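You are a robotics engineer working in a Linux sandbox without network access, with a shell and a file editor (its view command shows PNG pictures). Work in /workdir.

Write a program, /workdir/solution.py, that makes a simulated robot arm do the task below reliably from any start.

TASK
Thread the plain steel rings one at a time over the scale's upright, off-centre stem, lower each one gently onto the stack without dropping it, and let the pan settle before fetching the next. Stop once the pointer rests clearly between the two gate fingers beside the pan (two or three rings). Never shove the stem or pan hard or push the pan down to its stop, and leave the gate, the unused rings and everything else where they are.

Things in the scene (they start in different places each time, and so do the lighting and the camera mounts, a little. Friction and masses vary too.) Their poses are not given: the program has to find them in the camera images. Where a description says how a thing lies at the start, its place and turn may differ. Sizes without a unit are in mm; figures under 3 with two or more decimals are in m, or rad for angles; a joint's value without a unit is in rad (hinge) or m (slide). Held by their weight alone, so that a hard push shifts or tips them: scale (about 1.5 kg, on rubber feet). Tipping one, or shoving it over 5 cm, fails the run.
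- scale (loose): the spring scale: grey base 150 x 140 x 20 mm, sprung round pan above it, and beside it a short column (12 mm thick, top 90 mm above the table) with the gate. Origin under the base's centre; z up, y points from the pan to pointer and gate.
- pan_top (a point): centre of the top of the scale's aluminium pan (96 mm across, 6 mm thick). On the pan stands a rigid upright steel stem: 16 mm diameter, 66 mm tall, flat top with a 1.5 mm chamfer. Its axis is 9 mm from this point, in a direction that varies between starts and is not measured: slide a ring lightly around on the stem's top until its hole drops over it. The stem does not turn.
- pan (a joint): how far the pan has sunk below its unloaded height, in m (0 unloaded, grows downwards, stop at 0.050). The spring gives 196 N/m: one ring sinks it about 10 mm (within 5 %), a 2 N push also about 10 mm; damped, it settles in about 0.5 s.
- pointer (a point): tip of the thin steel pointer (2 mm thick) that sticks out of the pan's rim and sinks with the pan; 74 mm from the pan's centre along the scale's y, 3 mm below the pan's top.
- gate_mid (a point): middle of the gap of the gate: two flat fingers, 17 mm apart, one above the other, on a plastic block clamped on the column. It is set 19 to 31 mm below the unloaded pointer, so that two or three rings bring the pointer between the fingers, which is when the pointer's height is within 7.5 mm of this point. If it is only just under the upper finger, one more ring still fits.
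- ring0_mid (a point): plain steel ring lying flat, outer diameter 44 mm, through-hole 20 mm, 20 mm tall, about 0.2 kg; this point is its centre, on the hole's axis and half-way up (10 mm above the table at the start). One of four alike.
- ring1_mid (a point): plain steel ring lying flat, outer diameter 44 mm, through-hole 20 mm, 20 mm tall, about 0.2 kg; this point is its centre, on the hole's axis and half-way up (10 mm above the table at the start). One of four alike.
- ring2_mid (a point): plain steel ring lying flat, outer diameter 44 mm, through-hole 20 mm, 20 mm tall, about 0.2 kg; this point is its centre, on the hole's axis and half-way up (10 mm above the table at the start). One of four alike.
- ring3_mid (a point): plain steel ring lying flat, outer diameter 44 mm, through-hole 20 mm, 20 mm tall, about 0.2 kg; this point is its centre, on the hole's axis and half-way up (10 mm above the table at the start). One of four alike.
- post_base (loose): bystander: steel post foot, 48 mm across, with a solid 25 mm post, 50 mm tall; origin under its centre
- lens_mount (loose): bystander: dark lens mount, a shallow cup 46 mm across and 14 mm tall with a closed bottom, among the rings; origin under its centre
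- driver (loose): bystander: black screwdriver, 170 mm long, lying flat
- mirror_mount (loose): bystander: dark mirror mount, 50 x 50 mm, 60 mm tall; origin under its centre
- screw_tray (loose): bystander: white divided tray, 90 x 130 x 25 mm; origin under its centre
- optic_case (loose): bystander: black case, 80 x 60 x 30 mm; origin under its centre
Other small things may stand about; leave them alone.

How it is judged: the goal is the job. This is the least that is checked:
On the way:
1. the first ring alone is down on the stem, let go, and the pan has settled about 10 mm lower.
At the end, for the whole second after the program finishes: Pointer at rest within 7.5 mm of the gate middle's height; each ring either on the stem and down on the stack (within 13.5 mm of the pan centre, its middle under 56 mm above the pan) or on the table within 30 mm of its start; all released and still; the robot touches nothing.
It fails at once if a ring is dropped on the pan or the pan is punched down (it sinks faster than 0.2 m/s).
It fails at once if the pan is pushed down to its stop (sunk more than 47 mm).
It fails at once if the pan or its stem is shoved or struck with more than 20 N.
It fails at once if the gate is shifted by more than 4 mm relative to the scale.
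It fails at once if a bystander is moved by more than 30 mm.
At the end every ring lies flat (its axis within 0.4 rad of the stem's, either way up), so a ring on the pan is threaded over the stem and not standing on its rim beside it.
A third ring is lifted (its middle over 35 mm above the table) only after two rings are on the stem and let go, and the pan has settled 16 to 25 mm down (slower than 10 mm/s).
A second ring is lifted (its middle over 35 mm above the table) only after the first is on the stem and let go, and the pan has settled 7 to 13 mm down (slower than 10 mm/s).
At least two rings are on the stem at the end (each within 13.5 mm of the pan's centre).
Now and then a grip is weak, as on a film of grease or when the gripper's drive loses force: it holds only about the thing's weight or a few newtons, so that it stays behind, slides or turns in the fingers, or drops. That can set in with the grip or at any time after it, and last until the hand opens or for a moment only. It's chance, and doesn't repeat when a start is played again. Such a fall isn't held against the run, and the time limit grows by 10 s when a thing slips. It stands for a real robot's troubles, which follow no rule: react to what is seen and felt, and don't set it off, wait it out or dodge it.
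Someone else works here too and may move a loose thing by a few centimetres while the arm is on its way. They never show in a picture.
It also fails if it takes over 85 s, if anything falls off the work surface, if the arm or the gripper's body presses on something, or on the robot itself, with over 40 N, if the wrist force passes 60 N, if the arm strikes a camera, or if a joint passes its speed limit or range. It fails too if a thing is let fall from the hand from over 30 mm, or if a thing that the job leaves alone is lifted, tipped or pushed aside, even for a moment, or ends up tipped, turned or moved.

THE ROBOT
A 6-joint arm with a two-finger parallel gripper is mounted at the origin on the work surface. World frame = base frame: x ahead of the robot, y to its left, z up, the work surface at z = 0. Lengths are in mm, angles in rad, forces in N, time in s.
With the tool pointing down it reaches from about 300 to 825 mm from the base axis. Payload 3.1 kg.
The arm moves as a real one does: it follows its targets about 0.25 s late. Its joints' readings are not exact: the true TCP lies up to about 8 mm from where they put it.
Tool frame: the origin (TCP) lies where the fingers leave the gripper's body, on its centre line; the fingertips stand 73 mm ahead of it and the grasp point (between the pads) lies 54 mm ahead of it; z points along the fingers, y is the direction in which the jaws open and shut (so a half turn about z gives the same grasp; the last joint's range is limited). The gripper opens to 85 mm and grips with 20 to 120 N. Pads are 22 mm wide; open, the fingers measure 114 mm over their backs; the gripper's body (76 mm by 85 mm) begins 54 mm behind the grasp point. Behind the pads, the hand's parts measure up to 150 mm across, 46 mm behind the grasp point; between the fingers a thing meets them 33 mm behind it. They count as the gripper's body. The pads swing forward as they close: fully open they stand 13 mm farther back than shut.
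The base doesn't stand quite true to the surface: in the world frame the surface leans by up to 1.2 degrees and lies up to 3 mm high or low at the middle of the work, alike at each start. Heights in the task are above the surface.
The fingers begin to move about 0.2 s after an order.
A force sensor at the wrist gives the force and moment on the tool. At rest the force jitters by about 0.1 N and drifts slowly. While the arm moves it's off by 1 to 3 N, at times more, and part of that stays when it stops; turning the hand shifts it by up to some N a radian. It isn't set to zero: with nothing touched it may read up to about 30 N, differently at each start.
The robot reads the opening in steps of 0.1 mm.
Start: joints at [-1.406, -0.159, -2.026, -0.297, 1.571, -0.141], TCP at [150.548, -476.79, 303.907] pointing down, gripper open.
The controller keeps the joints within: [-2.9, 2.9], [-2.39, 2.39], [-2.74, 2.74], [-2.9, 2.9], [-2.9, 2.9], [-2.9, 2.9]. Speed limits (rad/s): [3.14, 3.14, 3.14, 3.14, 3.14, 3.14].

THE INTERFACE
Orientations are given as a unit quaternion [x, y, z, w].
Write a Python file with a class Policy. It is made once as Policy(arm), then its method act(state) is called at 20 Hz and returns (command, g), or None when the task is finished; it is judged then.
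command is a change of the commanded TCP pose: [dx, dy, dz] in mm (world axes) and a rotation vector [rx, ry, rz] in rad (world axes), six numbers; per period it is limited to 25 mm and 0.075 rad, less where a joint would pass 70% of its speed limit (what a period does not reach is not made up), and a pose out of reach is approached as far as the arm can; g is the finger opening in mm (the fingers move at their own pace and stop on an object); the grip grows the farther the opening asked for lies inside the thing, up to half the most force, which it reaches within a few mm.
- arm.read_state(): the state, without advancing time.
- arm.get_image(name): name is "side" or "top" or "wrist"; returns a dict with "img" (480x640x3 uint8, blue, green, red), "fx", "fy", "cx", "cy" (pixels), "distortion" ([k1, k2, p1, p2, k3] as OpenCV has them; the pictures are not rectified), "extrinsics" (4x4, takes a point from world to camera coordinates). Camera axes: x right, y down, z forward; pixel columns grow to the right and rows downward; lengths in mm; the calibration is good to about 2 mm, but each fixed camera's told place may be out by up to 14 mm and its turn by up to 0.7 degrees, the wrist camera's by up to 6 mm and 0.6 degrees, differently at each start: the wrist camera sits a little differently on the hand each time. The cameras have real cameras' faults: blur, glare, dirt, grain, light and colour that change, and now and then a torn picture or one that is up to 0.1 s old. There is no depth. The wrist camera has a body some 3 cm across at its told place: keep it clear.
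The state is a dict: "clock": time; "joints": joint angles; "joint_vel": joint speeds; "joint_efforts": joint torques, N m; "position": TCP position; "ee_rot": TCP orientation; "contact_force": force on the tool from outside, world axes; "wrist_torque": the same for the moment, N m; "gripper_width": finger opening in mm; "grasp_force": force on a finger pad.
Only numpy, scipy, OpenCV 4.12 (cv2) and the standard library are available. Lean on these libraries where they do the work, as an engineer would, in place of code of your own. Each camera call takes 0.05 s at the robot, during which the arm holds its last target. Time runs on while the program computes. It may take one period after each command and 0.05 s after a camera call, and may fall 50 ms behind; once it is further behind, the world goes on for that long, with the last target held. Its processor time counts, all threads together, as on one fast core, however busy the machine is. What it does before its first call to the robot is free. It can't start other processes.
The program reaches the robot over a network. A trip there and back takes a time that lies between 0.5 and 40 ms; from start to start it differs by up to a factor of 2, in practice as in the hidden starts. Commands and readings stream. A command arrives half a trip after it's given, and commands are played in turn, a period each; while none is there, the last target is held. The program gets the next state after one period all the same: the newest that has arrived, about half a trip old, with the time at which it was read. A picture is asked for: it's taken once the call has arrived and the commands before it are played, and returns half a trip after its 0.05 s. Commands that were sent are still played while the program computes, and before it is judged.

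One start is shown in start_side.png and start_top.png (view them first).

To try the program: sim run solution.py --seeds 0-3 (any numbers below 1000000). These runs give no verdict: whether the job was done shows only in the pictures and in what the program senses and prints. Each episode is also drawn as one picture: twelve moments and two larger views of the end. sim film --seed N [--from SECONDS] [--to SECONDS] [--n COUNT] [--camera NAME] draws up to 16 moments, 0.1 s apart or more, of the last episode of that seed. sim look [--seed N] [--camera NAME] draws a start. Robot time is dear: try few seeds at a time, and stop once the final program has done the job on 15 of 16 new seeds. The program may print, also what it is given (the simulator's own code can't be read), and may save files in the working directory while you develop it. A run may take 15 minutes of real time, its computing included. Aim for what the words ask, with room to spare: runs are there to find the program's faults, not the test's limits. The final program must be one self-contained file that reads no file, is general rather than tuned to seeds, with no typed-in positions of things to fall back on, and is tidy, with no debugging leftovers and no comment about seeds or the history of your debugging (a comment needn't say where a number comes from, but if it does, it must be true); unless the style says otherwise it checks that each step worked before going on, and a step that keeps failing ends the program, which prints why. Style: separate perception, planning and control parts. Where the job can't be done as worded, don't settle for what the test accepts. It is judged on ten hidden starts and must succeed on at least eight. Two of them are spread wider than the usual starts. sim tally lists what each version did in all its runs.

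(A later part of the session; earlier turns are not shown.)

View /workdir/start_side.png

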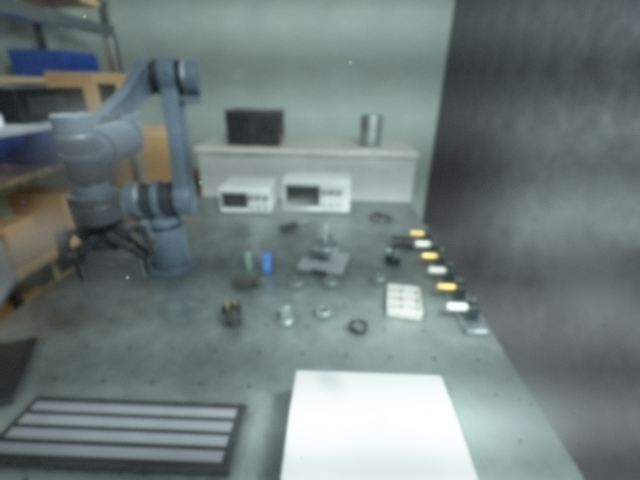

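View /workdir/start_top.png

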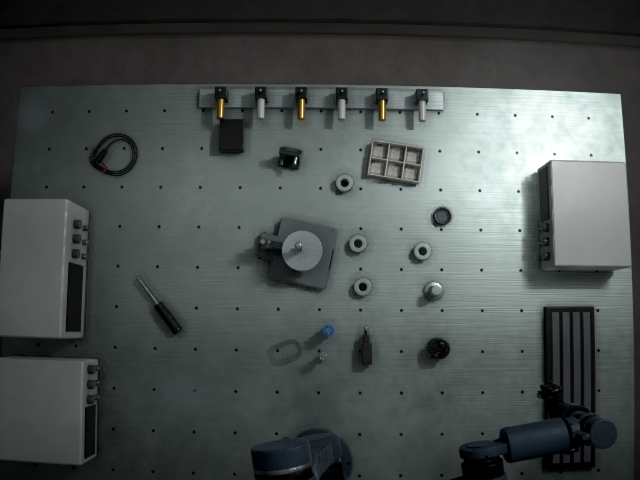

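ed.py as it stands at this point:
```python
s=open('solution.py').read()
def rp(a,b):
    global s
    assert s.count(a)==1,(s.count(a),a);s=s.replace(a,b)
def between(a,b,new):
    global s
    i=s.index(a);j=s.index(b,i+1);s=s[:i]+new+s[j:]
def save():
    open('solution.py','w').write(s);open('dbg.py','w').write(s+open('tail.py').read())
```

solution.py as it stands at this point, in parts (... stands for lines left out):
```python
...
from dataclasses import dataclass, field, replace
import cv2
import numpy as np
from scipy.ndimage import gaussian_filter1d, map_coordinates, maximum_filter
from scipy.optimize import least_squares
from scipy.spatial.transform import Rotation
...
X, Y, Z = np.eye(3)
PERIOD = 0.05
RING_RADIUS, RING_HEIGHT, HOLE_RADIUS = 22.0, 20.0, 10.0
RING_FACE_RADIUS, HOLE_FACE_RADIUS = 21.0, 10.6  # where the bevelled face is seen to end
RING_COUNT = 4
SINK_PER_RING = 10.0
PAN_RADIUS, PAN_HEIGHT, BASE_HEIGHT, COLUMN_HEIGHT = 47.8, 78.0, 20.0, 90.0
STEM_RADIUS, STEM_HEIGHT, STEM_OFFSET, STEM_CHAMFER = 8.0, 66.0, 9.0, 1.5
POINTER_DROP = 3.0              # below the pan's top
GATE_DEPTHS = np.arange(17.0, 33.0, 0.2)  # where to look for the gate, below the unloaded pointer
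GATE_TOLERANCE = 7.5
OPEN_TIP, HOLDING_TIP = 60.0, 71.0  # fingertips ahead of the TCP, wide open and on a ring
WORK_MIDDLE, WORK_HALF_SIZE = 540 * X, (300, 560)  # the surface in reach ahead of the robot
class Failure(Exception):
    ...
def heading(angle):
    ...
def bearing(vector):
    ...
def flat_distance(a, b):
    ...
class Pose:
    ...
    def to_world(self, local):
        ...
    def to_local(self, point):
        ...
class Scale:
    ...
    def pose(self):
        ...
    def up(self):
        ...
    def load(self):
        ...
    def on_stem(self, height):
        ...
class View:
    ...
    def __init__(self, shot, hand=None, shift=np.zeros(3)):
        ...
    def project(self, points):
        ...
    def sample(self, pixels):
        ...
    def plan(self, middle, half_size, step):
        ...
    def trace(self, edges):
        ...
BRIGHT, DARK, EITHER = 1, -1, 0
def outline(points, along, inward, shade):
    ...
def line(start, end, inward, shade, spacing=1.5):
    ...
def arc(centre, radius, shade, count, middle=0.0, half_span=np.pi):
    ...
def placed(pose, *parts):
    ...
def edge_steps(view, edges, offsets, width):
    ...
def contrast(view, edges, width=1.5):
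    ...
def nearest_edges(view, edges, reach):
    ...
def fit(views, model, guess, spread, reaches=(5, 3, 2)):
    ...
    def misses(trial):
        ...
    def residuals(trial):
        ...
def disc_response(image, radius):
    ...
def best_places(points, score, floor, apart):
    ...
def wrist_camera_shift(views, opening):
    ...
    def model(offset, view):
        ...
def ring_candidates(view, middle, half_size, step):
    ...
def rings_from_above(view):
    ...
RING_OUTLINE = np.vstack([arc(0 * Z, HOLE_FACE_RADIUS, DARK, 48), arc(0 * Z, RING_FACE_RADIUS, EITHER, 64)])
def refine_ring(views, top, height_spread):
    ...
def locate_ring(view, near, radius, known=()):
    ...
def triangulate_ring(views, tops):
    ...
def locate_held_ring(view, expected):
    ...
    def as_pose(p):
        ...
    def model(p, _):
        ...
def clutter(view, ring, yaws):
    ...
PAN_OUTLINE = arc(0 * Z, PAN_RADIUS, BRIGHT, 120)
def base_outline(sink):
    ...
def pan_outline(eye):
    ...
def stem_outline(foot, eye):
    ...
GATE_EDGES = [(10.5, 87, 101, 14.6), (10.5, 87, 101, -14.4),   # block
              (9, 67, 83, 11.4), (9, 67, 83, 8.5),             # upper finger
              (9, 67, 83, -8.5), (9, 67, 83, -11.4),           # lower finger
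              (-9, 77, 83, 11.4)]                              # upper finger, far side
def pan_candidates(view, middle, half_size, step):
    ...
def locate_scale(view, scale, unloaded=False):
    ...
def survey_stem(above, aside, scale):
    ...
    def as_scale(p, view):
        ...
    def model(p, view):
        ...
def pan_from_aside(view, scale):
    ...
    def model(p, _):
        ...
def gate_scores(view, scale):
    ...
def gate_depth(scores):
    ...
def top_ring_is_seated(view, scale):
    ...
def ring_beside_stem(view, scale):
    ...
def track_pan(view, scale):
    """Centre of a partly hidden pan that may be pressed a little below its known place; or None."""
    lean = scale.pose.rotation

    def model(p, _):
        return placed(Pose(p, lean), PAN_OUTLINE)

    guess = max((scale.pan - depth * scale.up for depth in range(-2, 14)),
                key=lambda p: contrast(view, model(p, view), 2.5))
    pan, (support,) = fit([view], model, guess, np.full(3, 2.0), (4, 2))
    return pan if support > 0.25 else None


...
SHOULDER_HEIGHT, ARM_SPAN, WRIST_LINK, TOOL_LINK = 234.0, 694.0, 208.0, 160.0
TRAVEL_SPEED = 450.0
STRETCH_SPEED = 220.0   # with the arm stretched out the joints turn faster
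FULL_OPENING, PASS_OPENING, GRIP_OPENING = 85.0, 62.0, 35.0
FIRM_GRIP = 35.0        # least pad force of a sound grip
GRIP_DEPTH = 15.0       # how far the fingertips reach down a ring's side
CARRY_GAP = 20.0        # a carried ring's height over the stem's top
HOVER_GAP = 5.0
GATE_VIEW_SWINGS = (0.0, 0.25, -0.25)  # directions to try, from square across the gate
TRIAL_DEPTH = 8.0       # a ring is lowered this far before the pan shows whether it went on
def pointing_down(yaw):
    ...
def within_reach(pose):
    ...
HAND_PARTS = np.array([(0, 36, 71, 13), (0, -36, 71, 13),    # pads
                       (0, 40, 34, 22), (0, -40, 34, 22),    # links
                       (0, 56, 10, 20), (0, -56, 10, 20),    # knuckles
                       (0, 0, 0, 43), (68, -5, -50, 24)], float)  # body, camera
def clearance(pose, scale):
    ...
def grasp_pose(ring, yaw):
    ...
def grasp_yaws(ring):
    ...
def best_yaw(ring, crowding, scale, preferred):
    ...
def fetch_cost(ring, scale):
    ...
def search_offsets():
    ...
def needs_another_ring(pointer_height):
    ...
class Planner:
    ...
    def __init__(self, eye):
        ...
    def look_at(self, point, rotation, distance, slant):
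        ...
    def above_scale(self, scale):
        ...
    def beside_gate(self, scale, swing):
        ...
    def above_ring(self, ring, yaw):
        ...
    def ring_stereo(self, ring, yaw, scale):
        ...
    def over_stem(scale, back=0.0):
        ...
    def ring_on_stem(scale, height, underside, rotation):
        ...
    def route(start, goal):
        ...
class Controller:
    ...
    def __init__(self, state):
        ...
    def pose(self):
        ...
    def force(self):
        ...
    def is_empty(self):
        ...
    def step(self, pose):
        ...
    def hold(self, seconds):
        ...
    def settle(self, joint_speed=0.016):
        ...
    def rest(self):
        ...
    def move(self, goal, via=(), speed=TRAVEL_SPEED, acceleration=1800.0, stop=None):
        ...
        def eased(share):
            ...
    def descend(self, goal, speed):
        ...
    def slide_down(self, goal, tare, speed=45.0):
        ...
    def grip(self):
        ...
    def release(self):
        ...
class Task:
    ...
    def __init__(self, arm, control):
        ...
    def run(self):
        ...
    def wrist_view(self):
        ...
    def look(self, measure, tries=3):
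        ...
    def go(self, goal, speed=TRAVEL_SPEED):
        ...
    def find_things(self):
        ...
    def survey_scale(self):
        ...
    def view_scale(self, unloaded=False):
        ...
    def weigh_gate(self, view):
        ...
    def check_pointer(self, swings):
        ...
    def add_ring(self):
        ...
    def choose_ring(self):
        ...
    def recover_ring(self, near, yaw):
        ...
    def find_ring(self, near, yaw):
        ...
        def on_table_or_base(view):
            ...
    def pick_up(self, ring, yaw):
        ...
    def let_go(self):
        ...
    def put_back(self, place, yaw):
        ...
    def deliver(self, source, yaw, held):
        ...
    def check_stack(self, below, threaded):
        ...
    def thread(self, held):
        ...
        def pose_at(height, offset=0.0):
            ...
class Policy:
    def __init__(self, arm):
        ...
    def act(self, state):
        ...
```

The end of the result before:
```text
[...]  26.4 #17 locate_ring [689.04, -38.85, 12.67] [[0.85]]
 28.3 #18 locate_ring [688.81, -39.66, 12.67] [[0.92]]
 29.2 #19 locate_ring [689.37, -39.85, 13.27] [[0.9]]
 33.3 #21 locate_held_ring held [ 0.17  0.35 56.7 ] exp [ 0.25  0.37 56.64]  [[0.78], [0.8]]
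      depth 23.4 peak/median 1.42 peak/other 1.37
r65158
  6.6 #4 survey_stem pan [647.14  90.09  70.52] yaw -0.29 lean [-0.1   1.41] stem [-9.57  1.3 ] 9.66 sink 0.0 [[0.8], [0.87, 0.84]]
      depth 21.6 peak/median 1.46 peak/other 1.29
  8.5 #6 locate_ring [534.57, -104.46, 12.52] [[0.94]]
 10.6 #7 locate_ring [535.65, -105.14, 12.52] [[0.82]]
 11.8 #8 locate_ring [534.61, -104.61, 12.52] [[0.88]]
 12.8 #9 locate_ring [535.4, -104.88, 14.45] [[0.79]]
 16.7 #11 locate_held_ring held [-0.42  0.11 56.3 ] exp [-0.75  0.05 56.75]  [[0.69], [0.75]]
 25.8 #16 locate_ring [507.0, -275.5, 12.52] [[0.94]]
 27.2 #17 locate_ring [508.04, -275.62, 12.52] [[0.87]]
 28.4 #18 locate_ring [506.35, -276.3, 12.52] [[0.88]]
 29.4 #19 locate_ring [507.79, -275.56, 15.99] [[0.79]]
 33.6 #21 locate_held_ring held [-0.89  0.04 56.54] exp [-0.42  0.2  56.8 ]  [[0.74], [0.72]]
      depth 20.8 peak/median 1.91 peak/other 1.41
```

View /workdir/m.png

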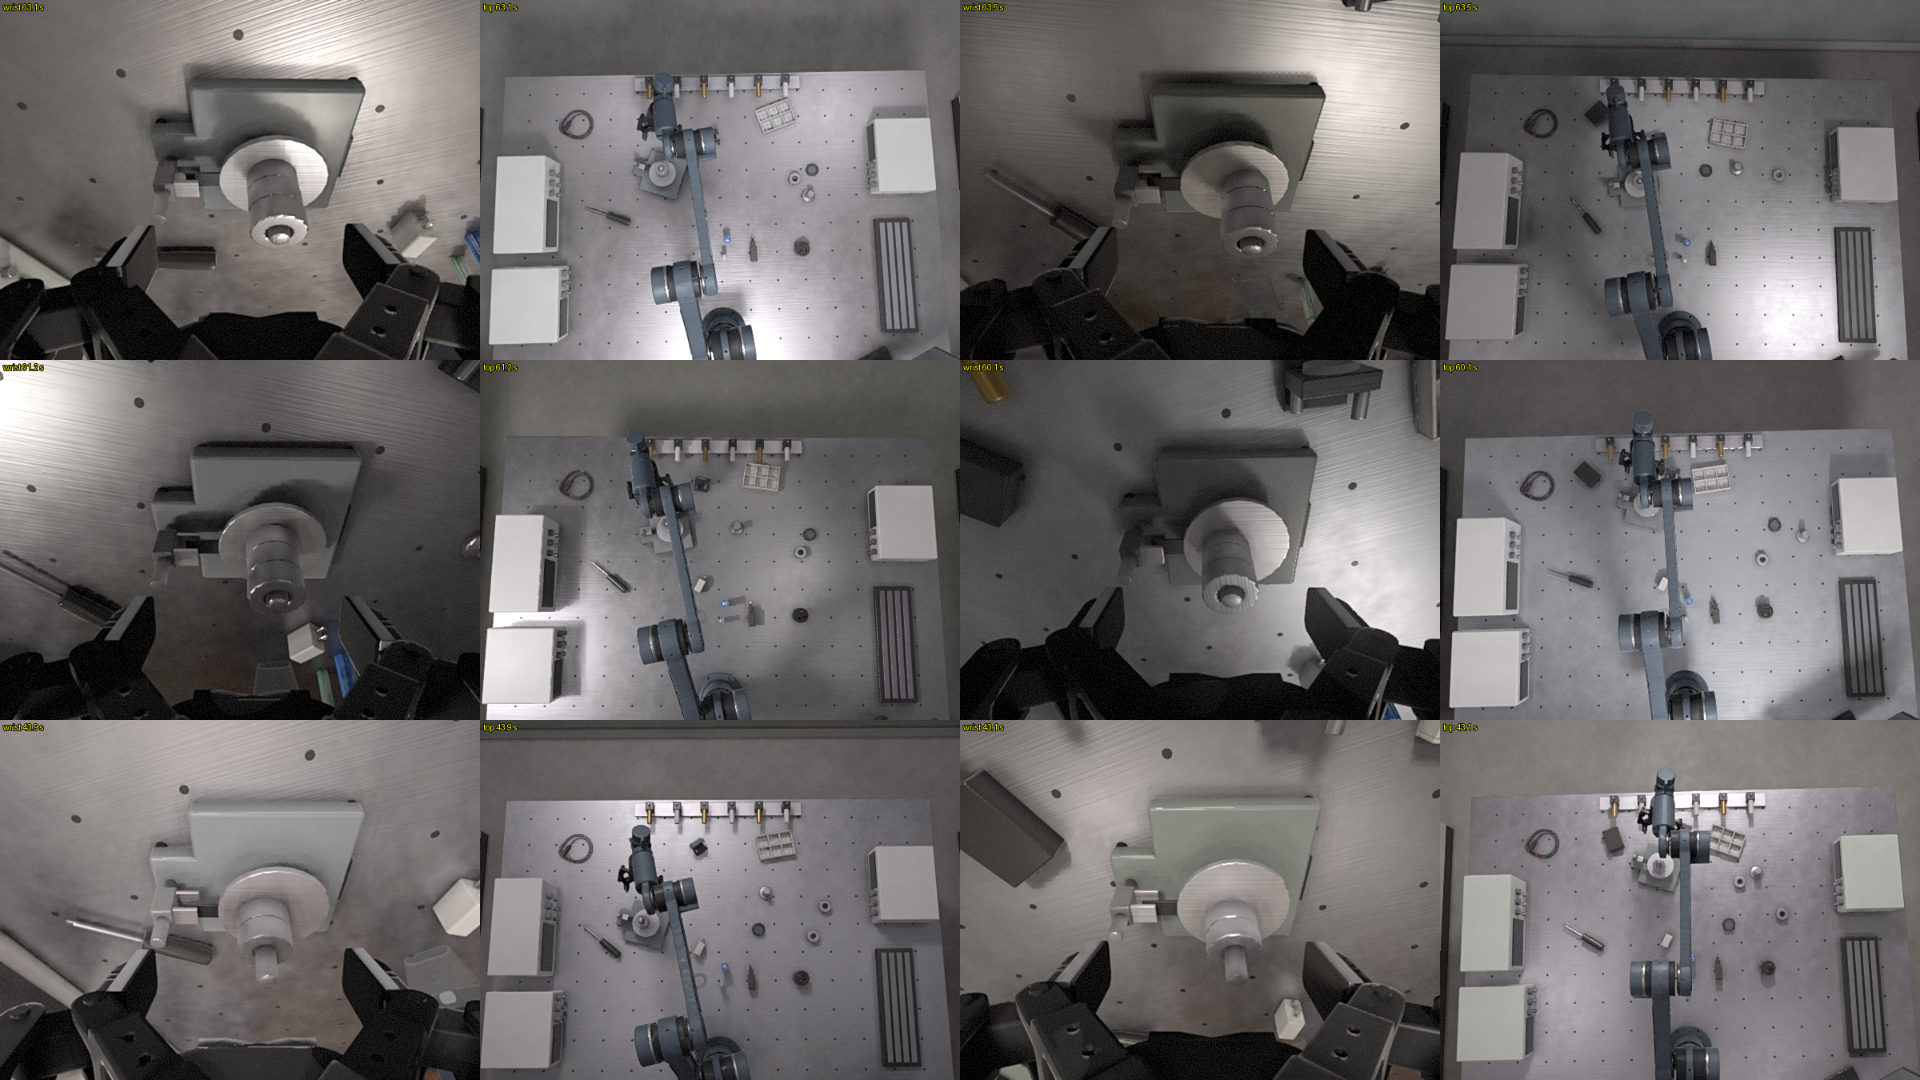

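```bash
cd /workdir; python3 rep.py r26330 track_pan o; cp m.png m1.png; python3 rep.py r56636,r10126,r26330 gate_scores o >/dev/null; python3 -c "
import cv2,numpy as np;cv2.imwrite('m.png',np.vstack([cv2.imread('m1.png'),cv2.imread('m.png')]))"; python3 rep.py r26330,r40325,r84887,r56636,r10126,r65158,r81758,r32579,r18835,r45663,r44046 track_pan o | grep -o '\[\[.*' | sort | head -8|xargs
```

View /workdir/m.png

```text
r26330
 17.5 #12 track_pan [551.91, 210.01, 58.38] [[0.38]]
 18.7 #13 track_pan [553.56, 209.66, 71.47] [[0.68]]
 34.6 #22 track_pan [553.49, 209.79, 61.05] [[0.68]]
 35.8 #23 track_pan [553.46, 209.59, 61.14] [[0.64]]
 55.2 #35 track_pan [553.37, 209.7, 50.88] [[0.67]]
 56.4 #36 track_pan [553.48, 209.6, 51.02] [[0.67]]
[[0.38]] [[0.59]] [[0.61]] [[0.62]] [[0.62]] [[0.62]] [[0.62]] [[0.62]]
```

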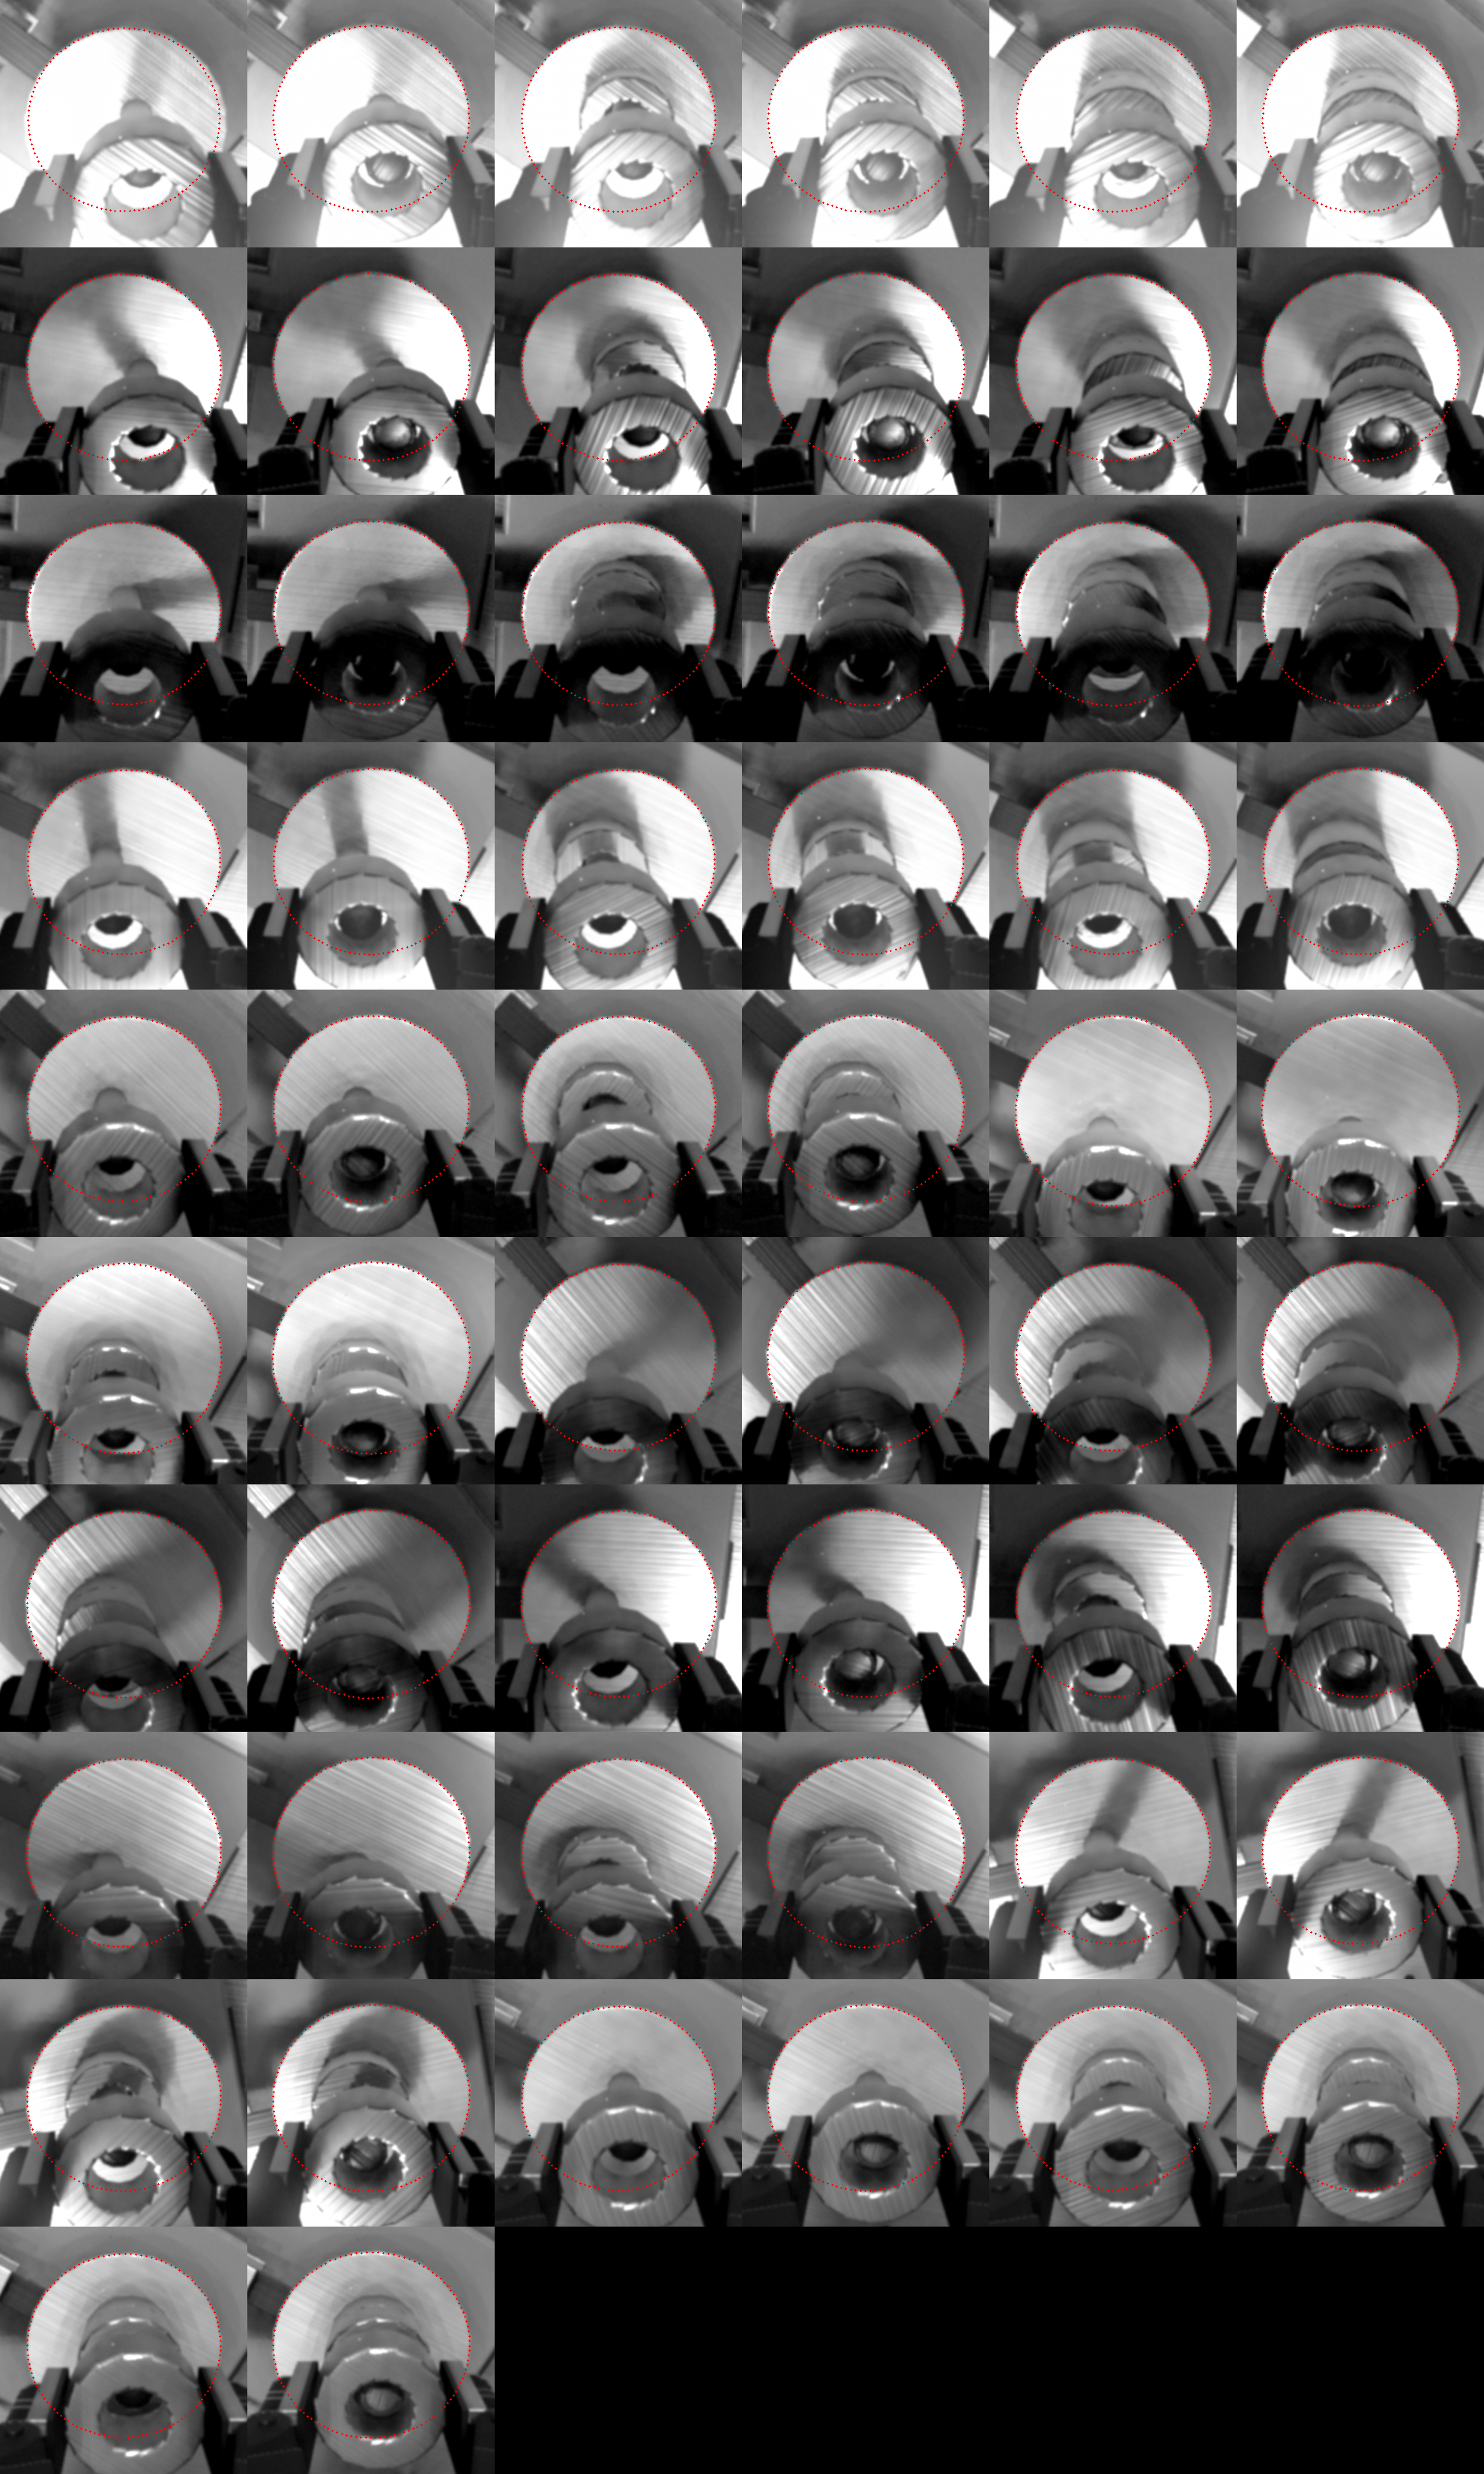

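```bash
cd /workdir; python3 - <<'E'
from ed import *
between("    guess = max((scale.pan - depth","\n\n# ------",'''    fits = [fit([view], model, scale.pan - depth * scale.up, np.full(3, 2.0), (6, 2)) for depth in (0, 5, 10)]
    pan, (support,) = max(fits, key=lambda result: result[1])
    return pan if support > 0.4 else None
''')
save()
E
python3 rep.py r26330 locate_scale o|head -5;python3 rep.py r26330,r00322,r45663 track_pan o; python3 rep.py r56636,r10126,r26330,r40325 gate_scores o >/dev/null
```

View /workdir/m.png

```text
r26330
  4.3 #3 locate_scale pan [553.25 210.71  70.38] yaw -0.30 lean [0. 0.] stem [0. 0.] 0.00 sink 0.0 [[1.0], [0.52]]
  4.4 #4 locate_scale pan [553.23 210.68  70.47] yaw -0.30 lean [0. 0.] stem [0. 0.] 0.00 sink 0.0 [[1.0], [0.6]]
 16.4 #10 locate_scale pan [553.34 209.9   71.22] yaw -0.34 lean [0.53 1.09] stem [8.45 1.07] 8.52 sink -1.0 [[0.77], [0.54]]
 23.5 #14 locate_scale pan [553.28 210.34  59.88] yaw -0.30 lean [0.53 1.09] stem [8.45 1.07] 8.52 sink 10.3 [[1.0], [0.64]]
r26330
 17.5 #12 track_pan [553.46, 209.83, 71.04] [[0.67], [0.63], [0.42]]
 18.7 #13 track_pan [553.56, 209.7, 71.54] [[0.68], [0.66], [0.6]]
 34.6 #22 track_pan [553.47, 209.79, 61.0] [[0.68], [0.67], [0.63]]
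 35.8 #23 track_pan [553.43, 209.59, 60.96] [[0.64], [0.65], [0.63]]
 55.2 #35 track_pan [553.38, 209.68, 50.99] [[0.68], [0.67], [0.65]]
 56.4 #36 track_pan [553.47, 209.58, 51.23] [[0.68], [0.67], [0.63]]
r00322
 17.2 #11 track_pan [463.08, 272.15, 71.12] [[0.74], [0.75], [0.76]]
 18.5 #12 track_pan [463.02, 272.1, 62.88] [[0.68], [0.71], [0.75]]
 19.0 #13 track_pan [463.0, 272.08, 60.56] [[0.61], [0.74], [0.77]]
 19.5 #14 track_pan [463.04, 272.09, 62.3] [[0.75], [0.76], [0.76]]
 20.1 #15 track_pan [463.2, 272.08, 71.29] [[0.7], [0.7], [0.68]]
 54.7 #32 track_pan [462.99, 272.02, 61.02] [[0.76], [0.77], [0.77]]
 56.0 #33 track_pan [463.15, 271.95, 60.93] [[0.69], [0.72], [0.68]]
r45663
 16.7 #11 track_pan [484.24, 61.95, 71.04] [[0.66], [0.62], [0.47]]
 17.9 #12 track_pan [484.3, 61.91, 71.08] [[0.65], [0.66], [0.62]]
 33.9 #20 track_pan [484.22, 61.96, 61.17] [[0.66], [0.65], [0.43]]
 35.2 #21 track_pan [484.29, 61.92, 61.27] [[0.68], [0.68], [0.61]]
```

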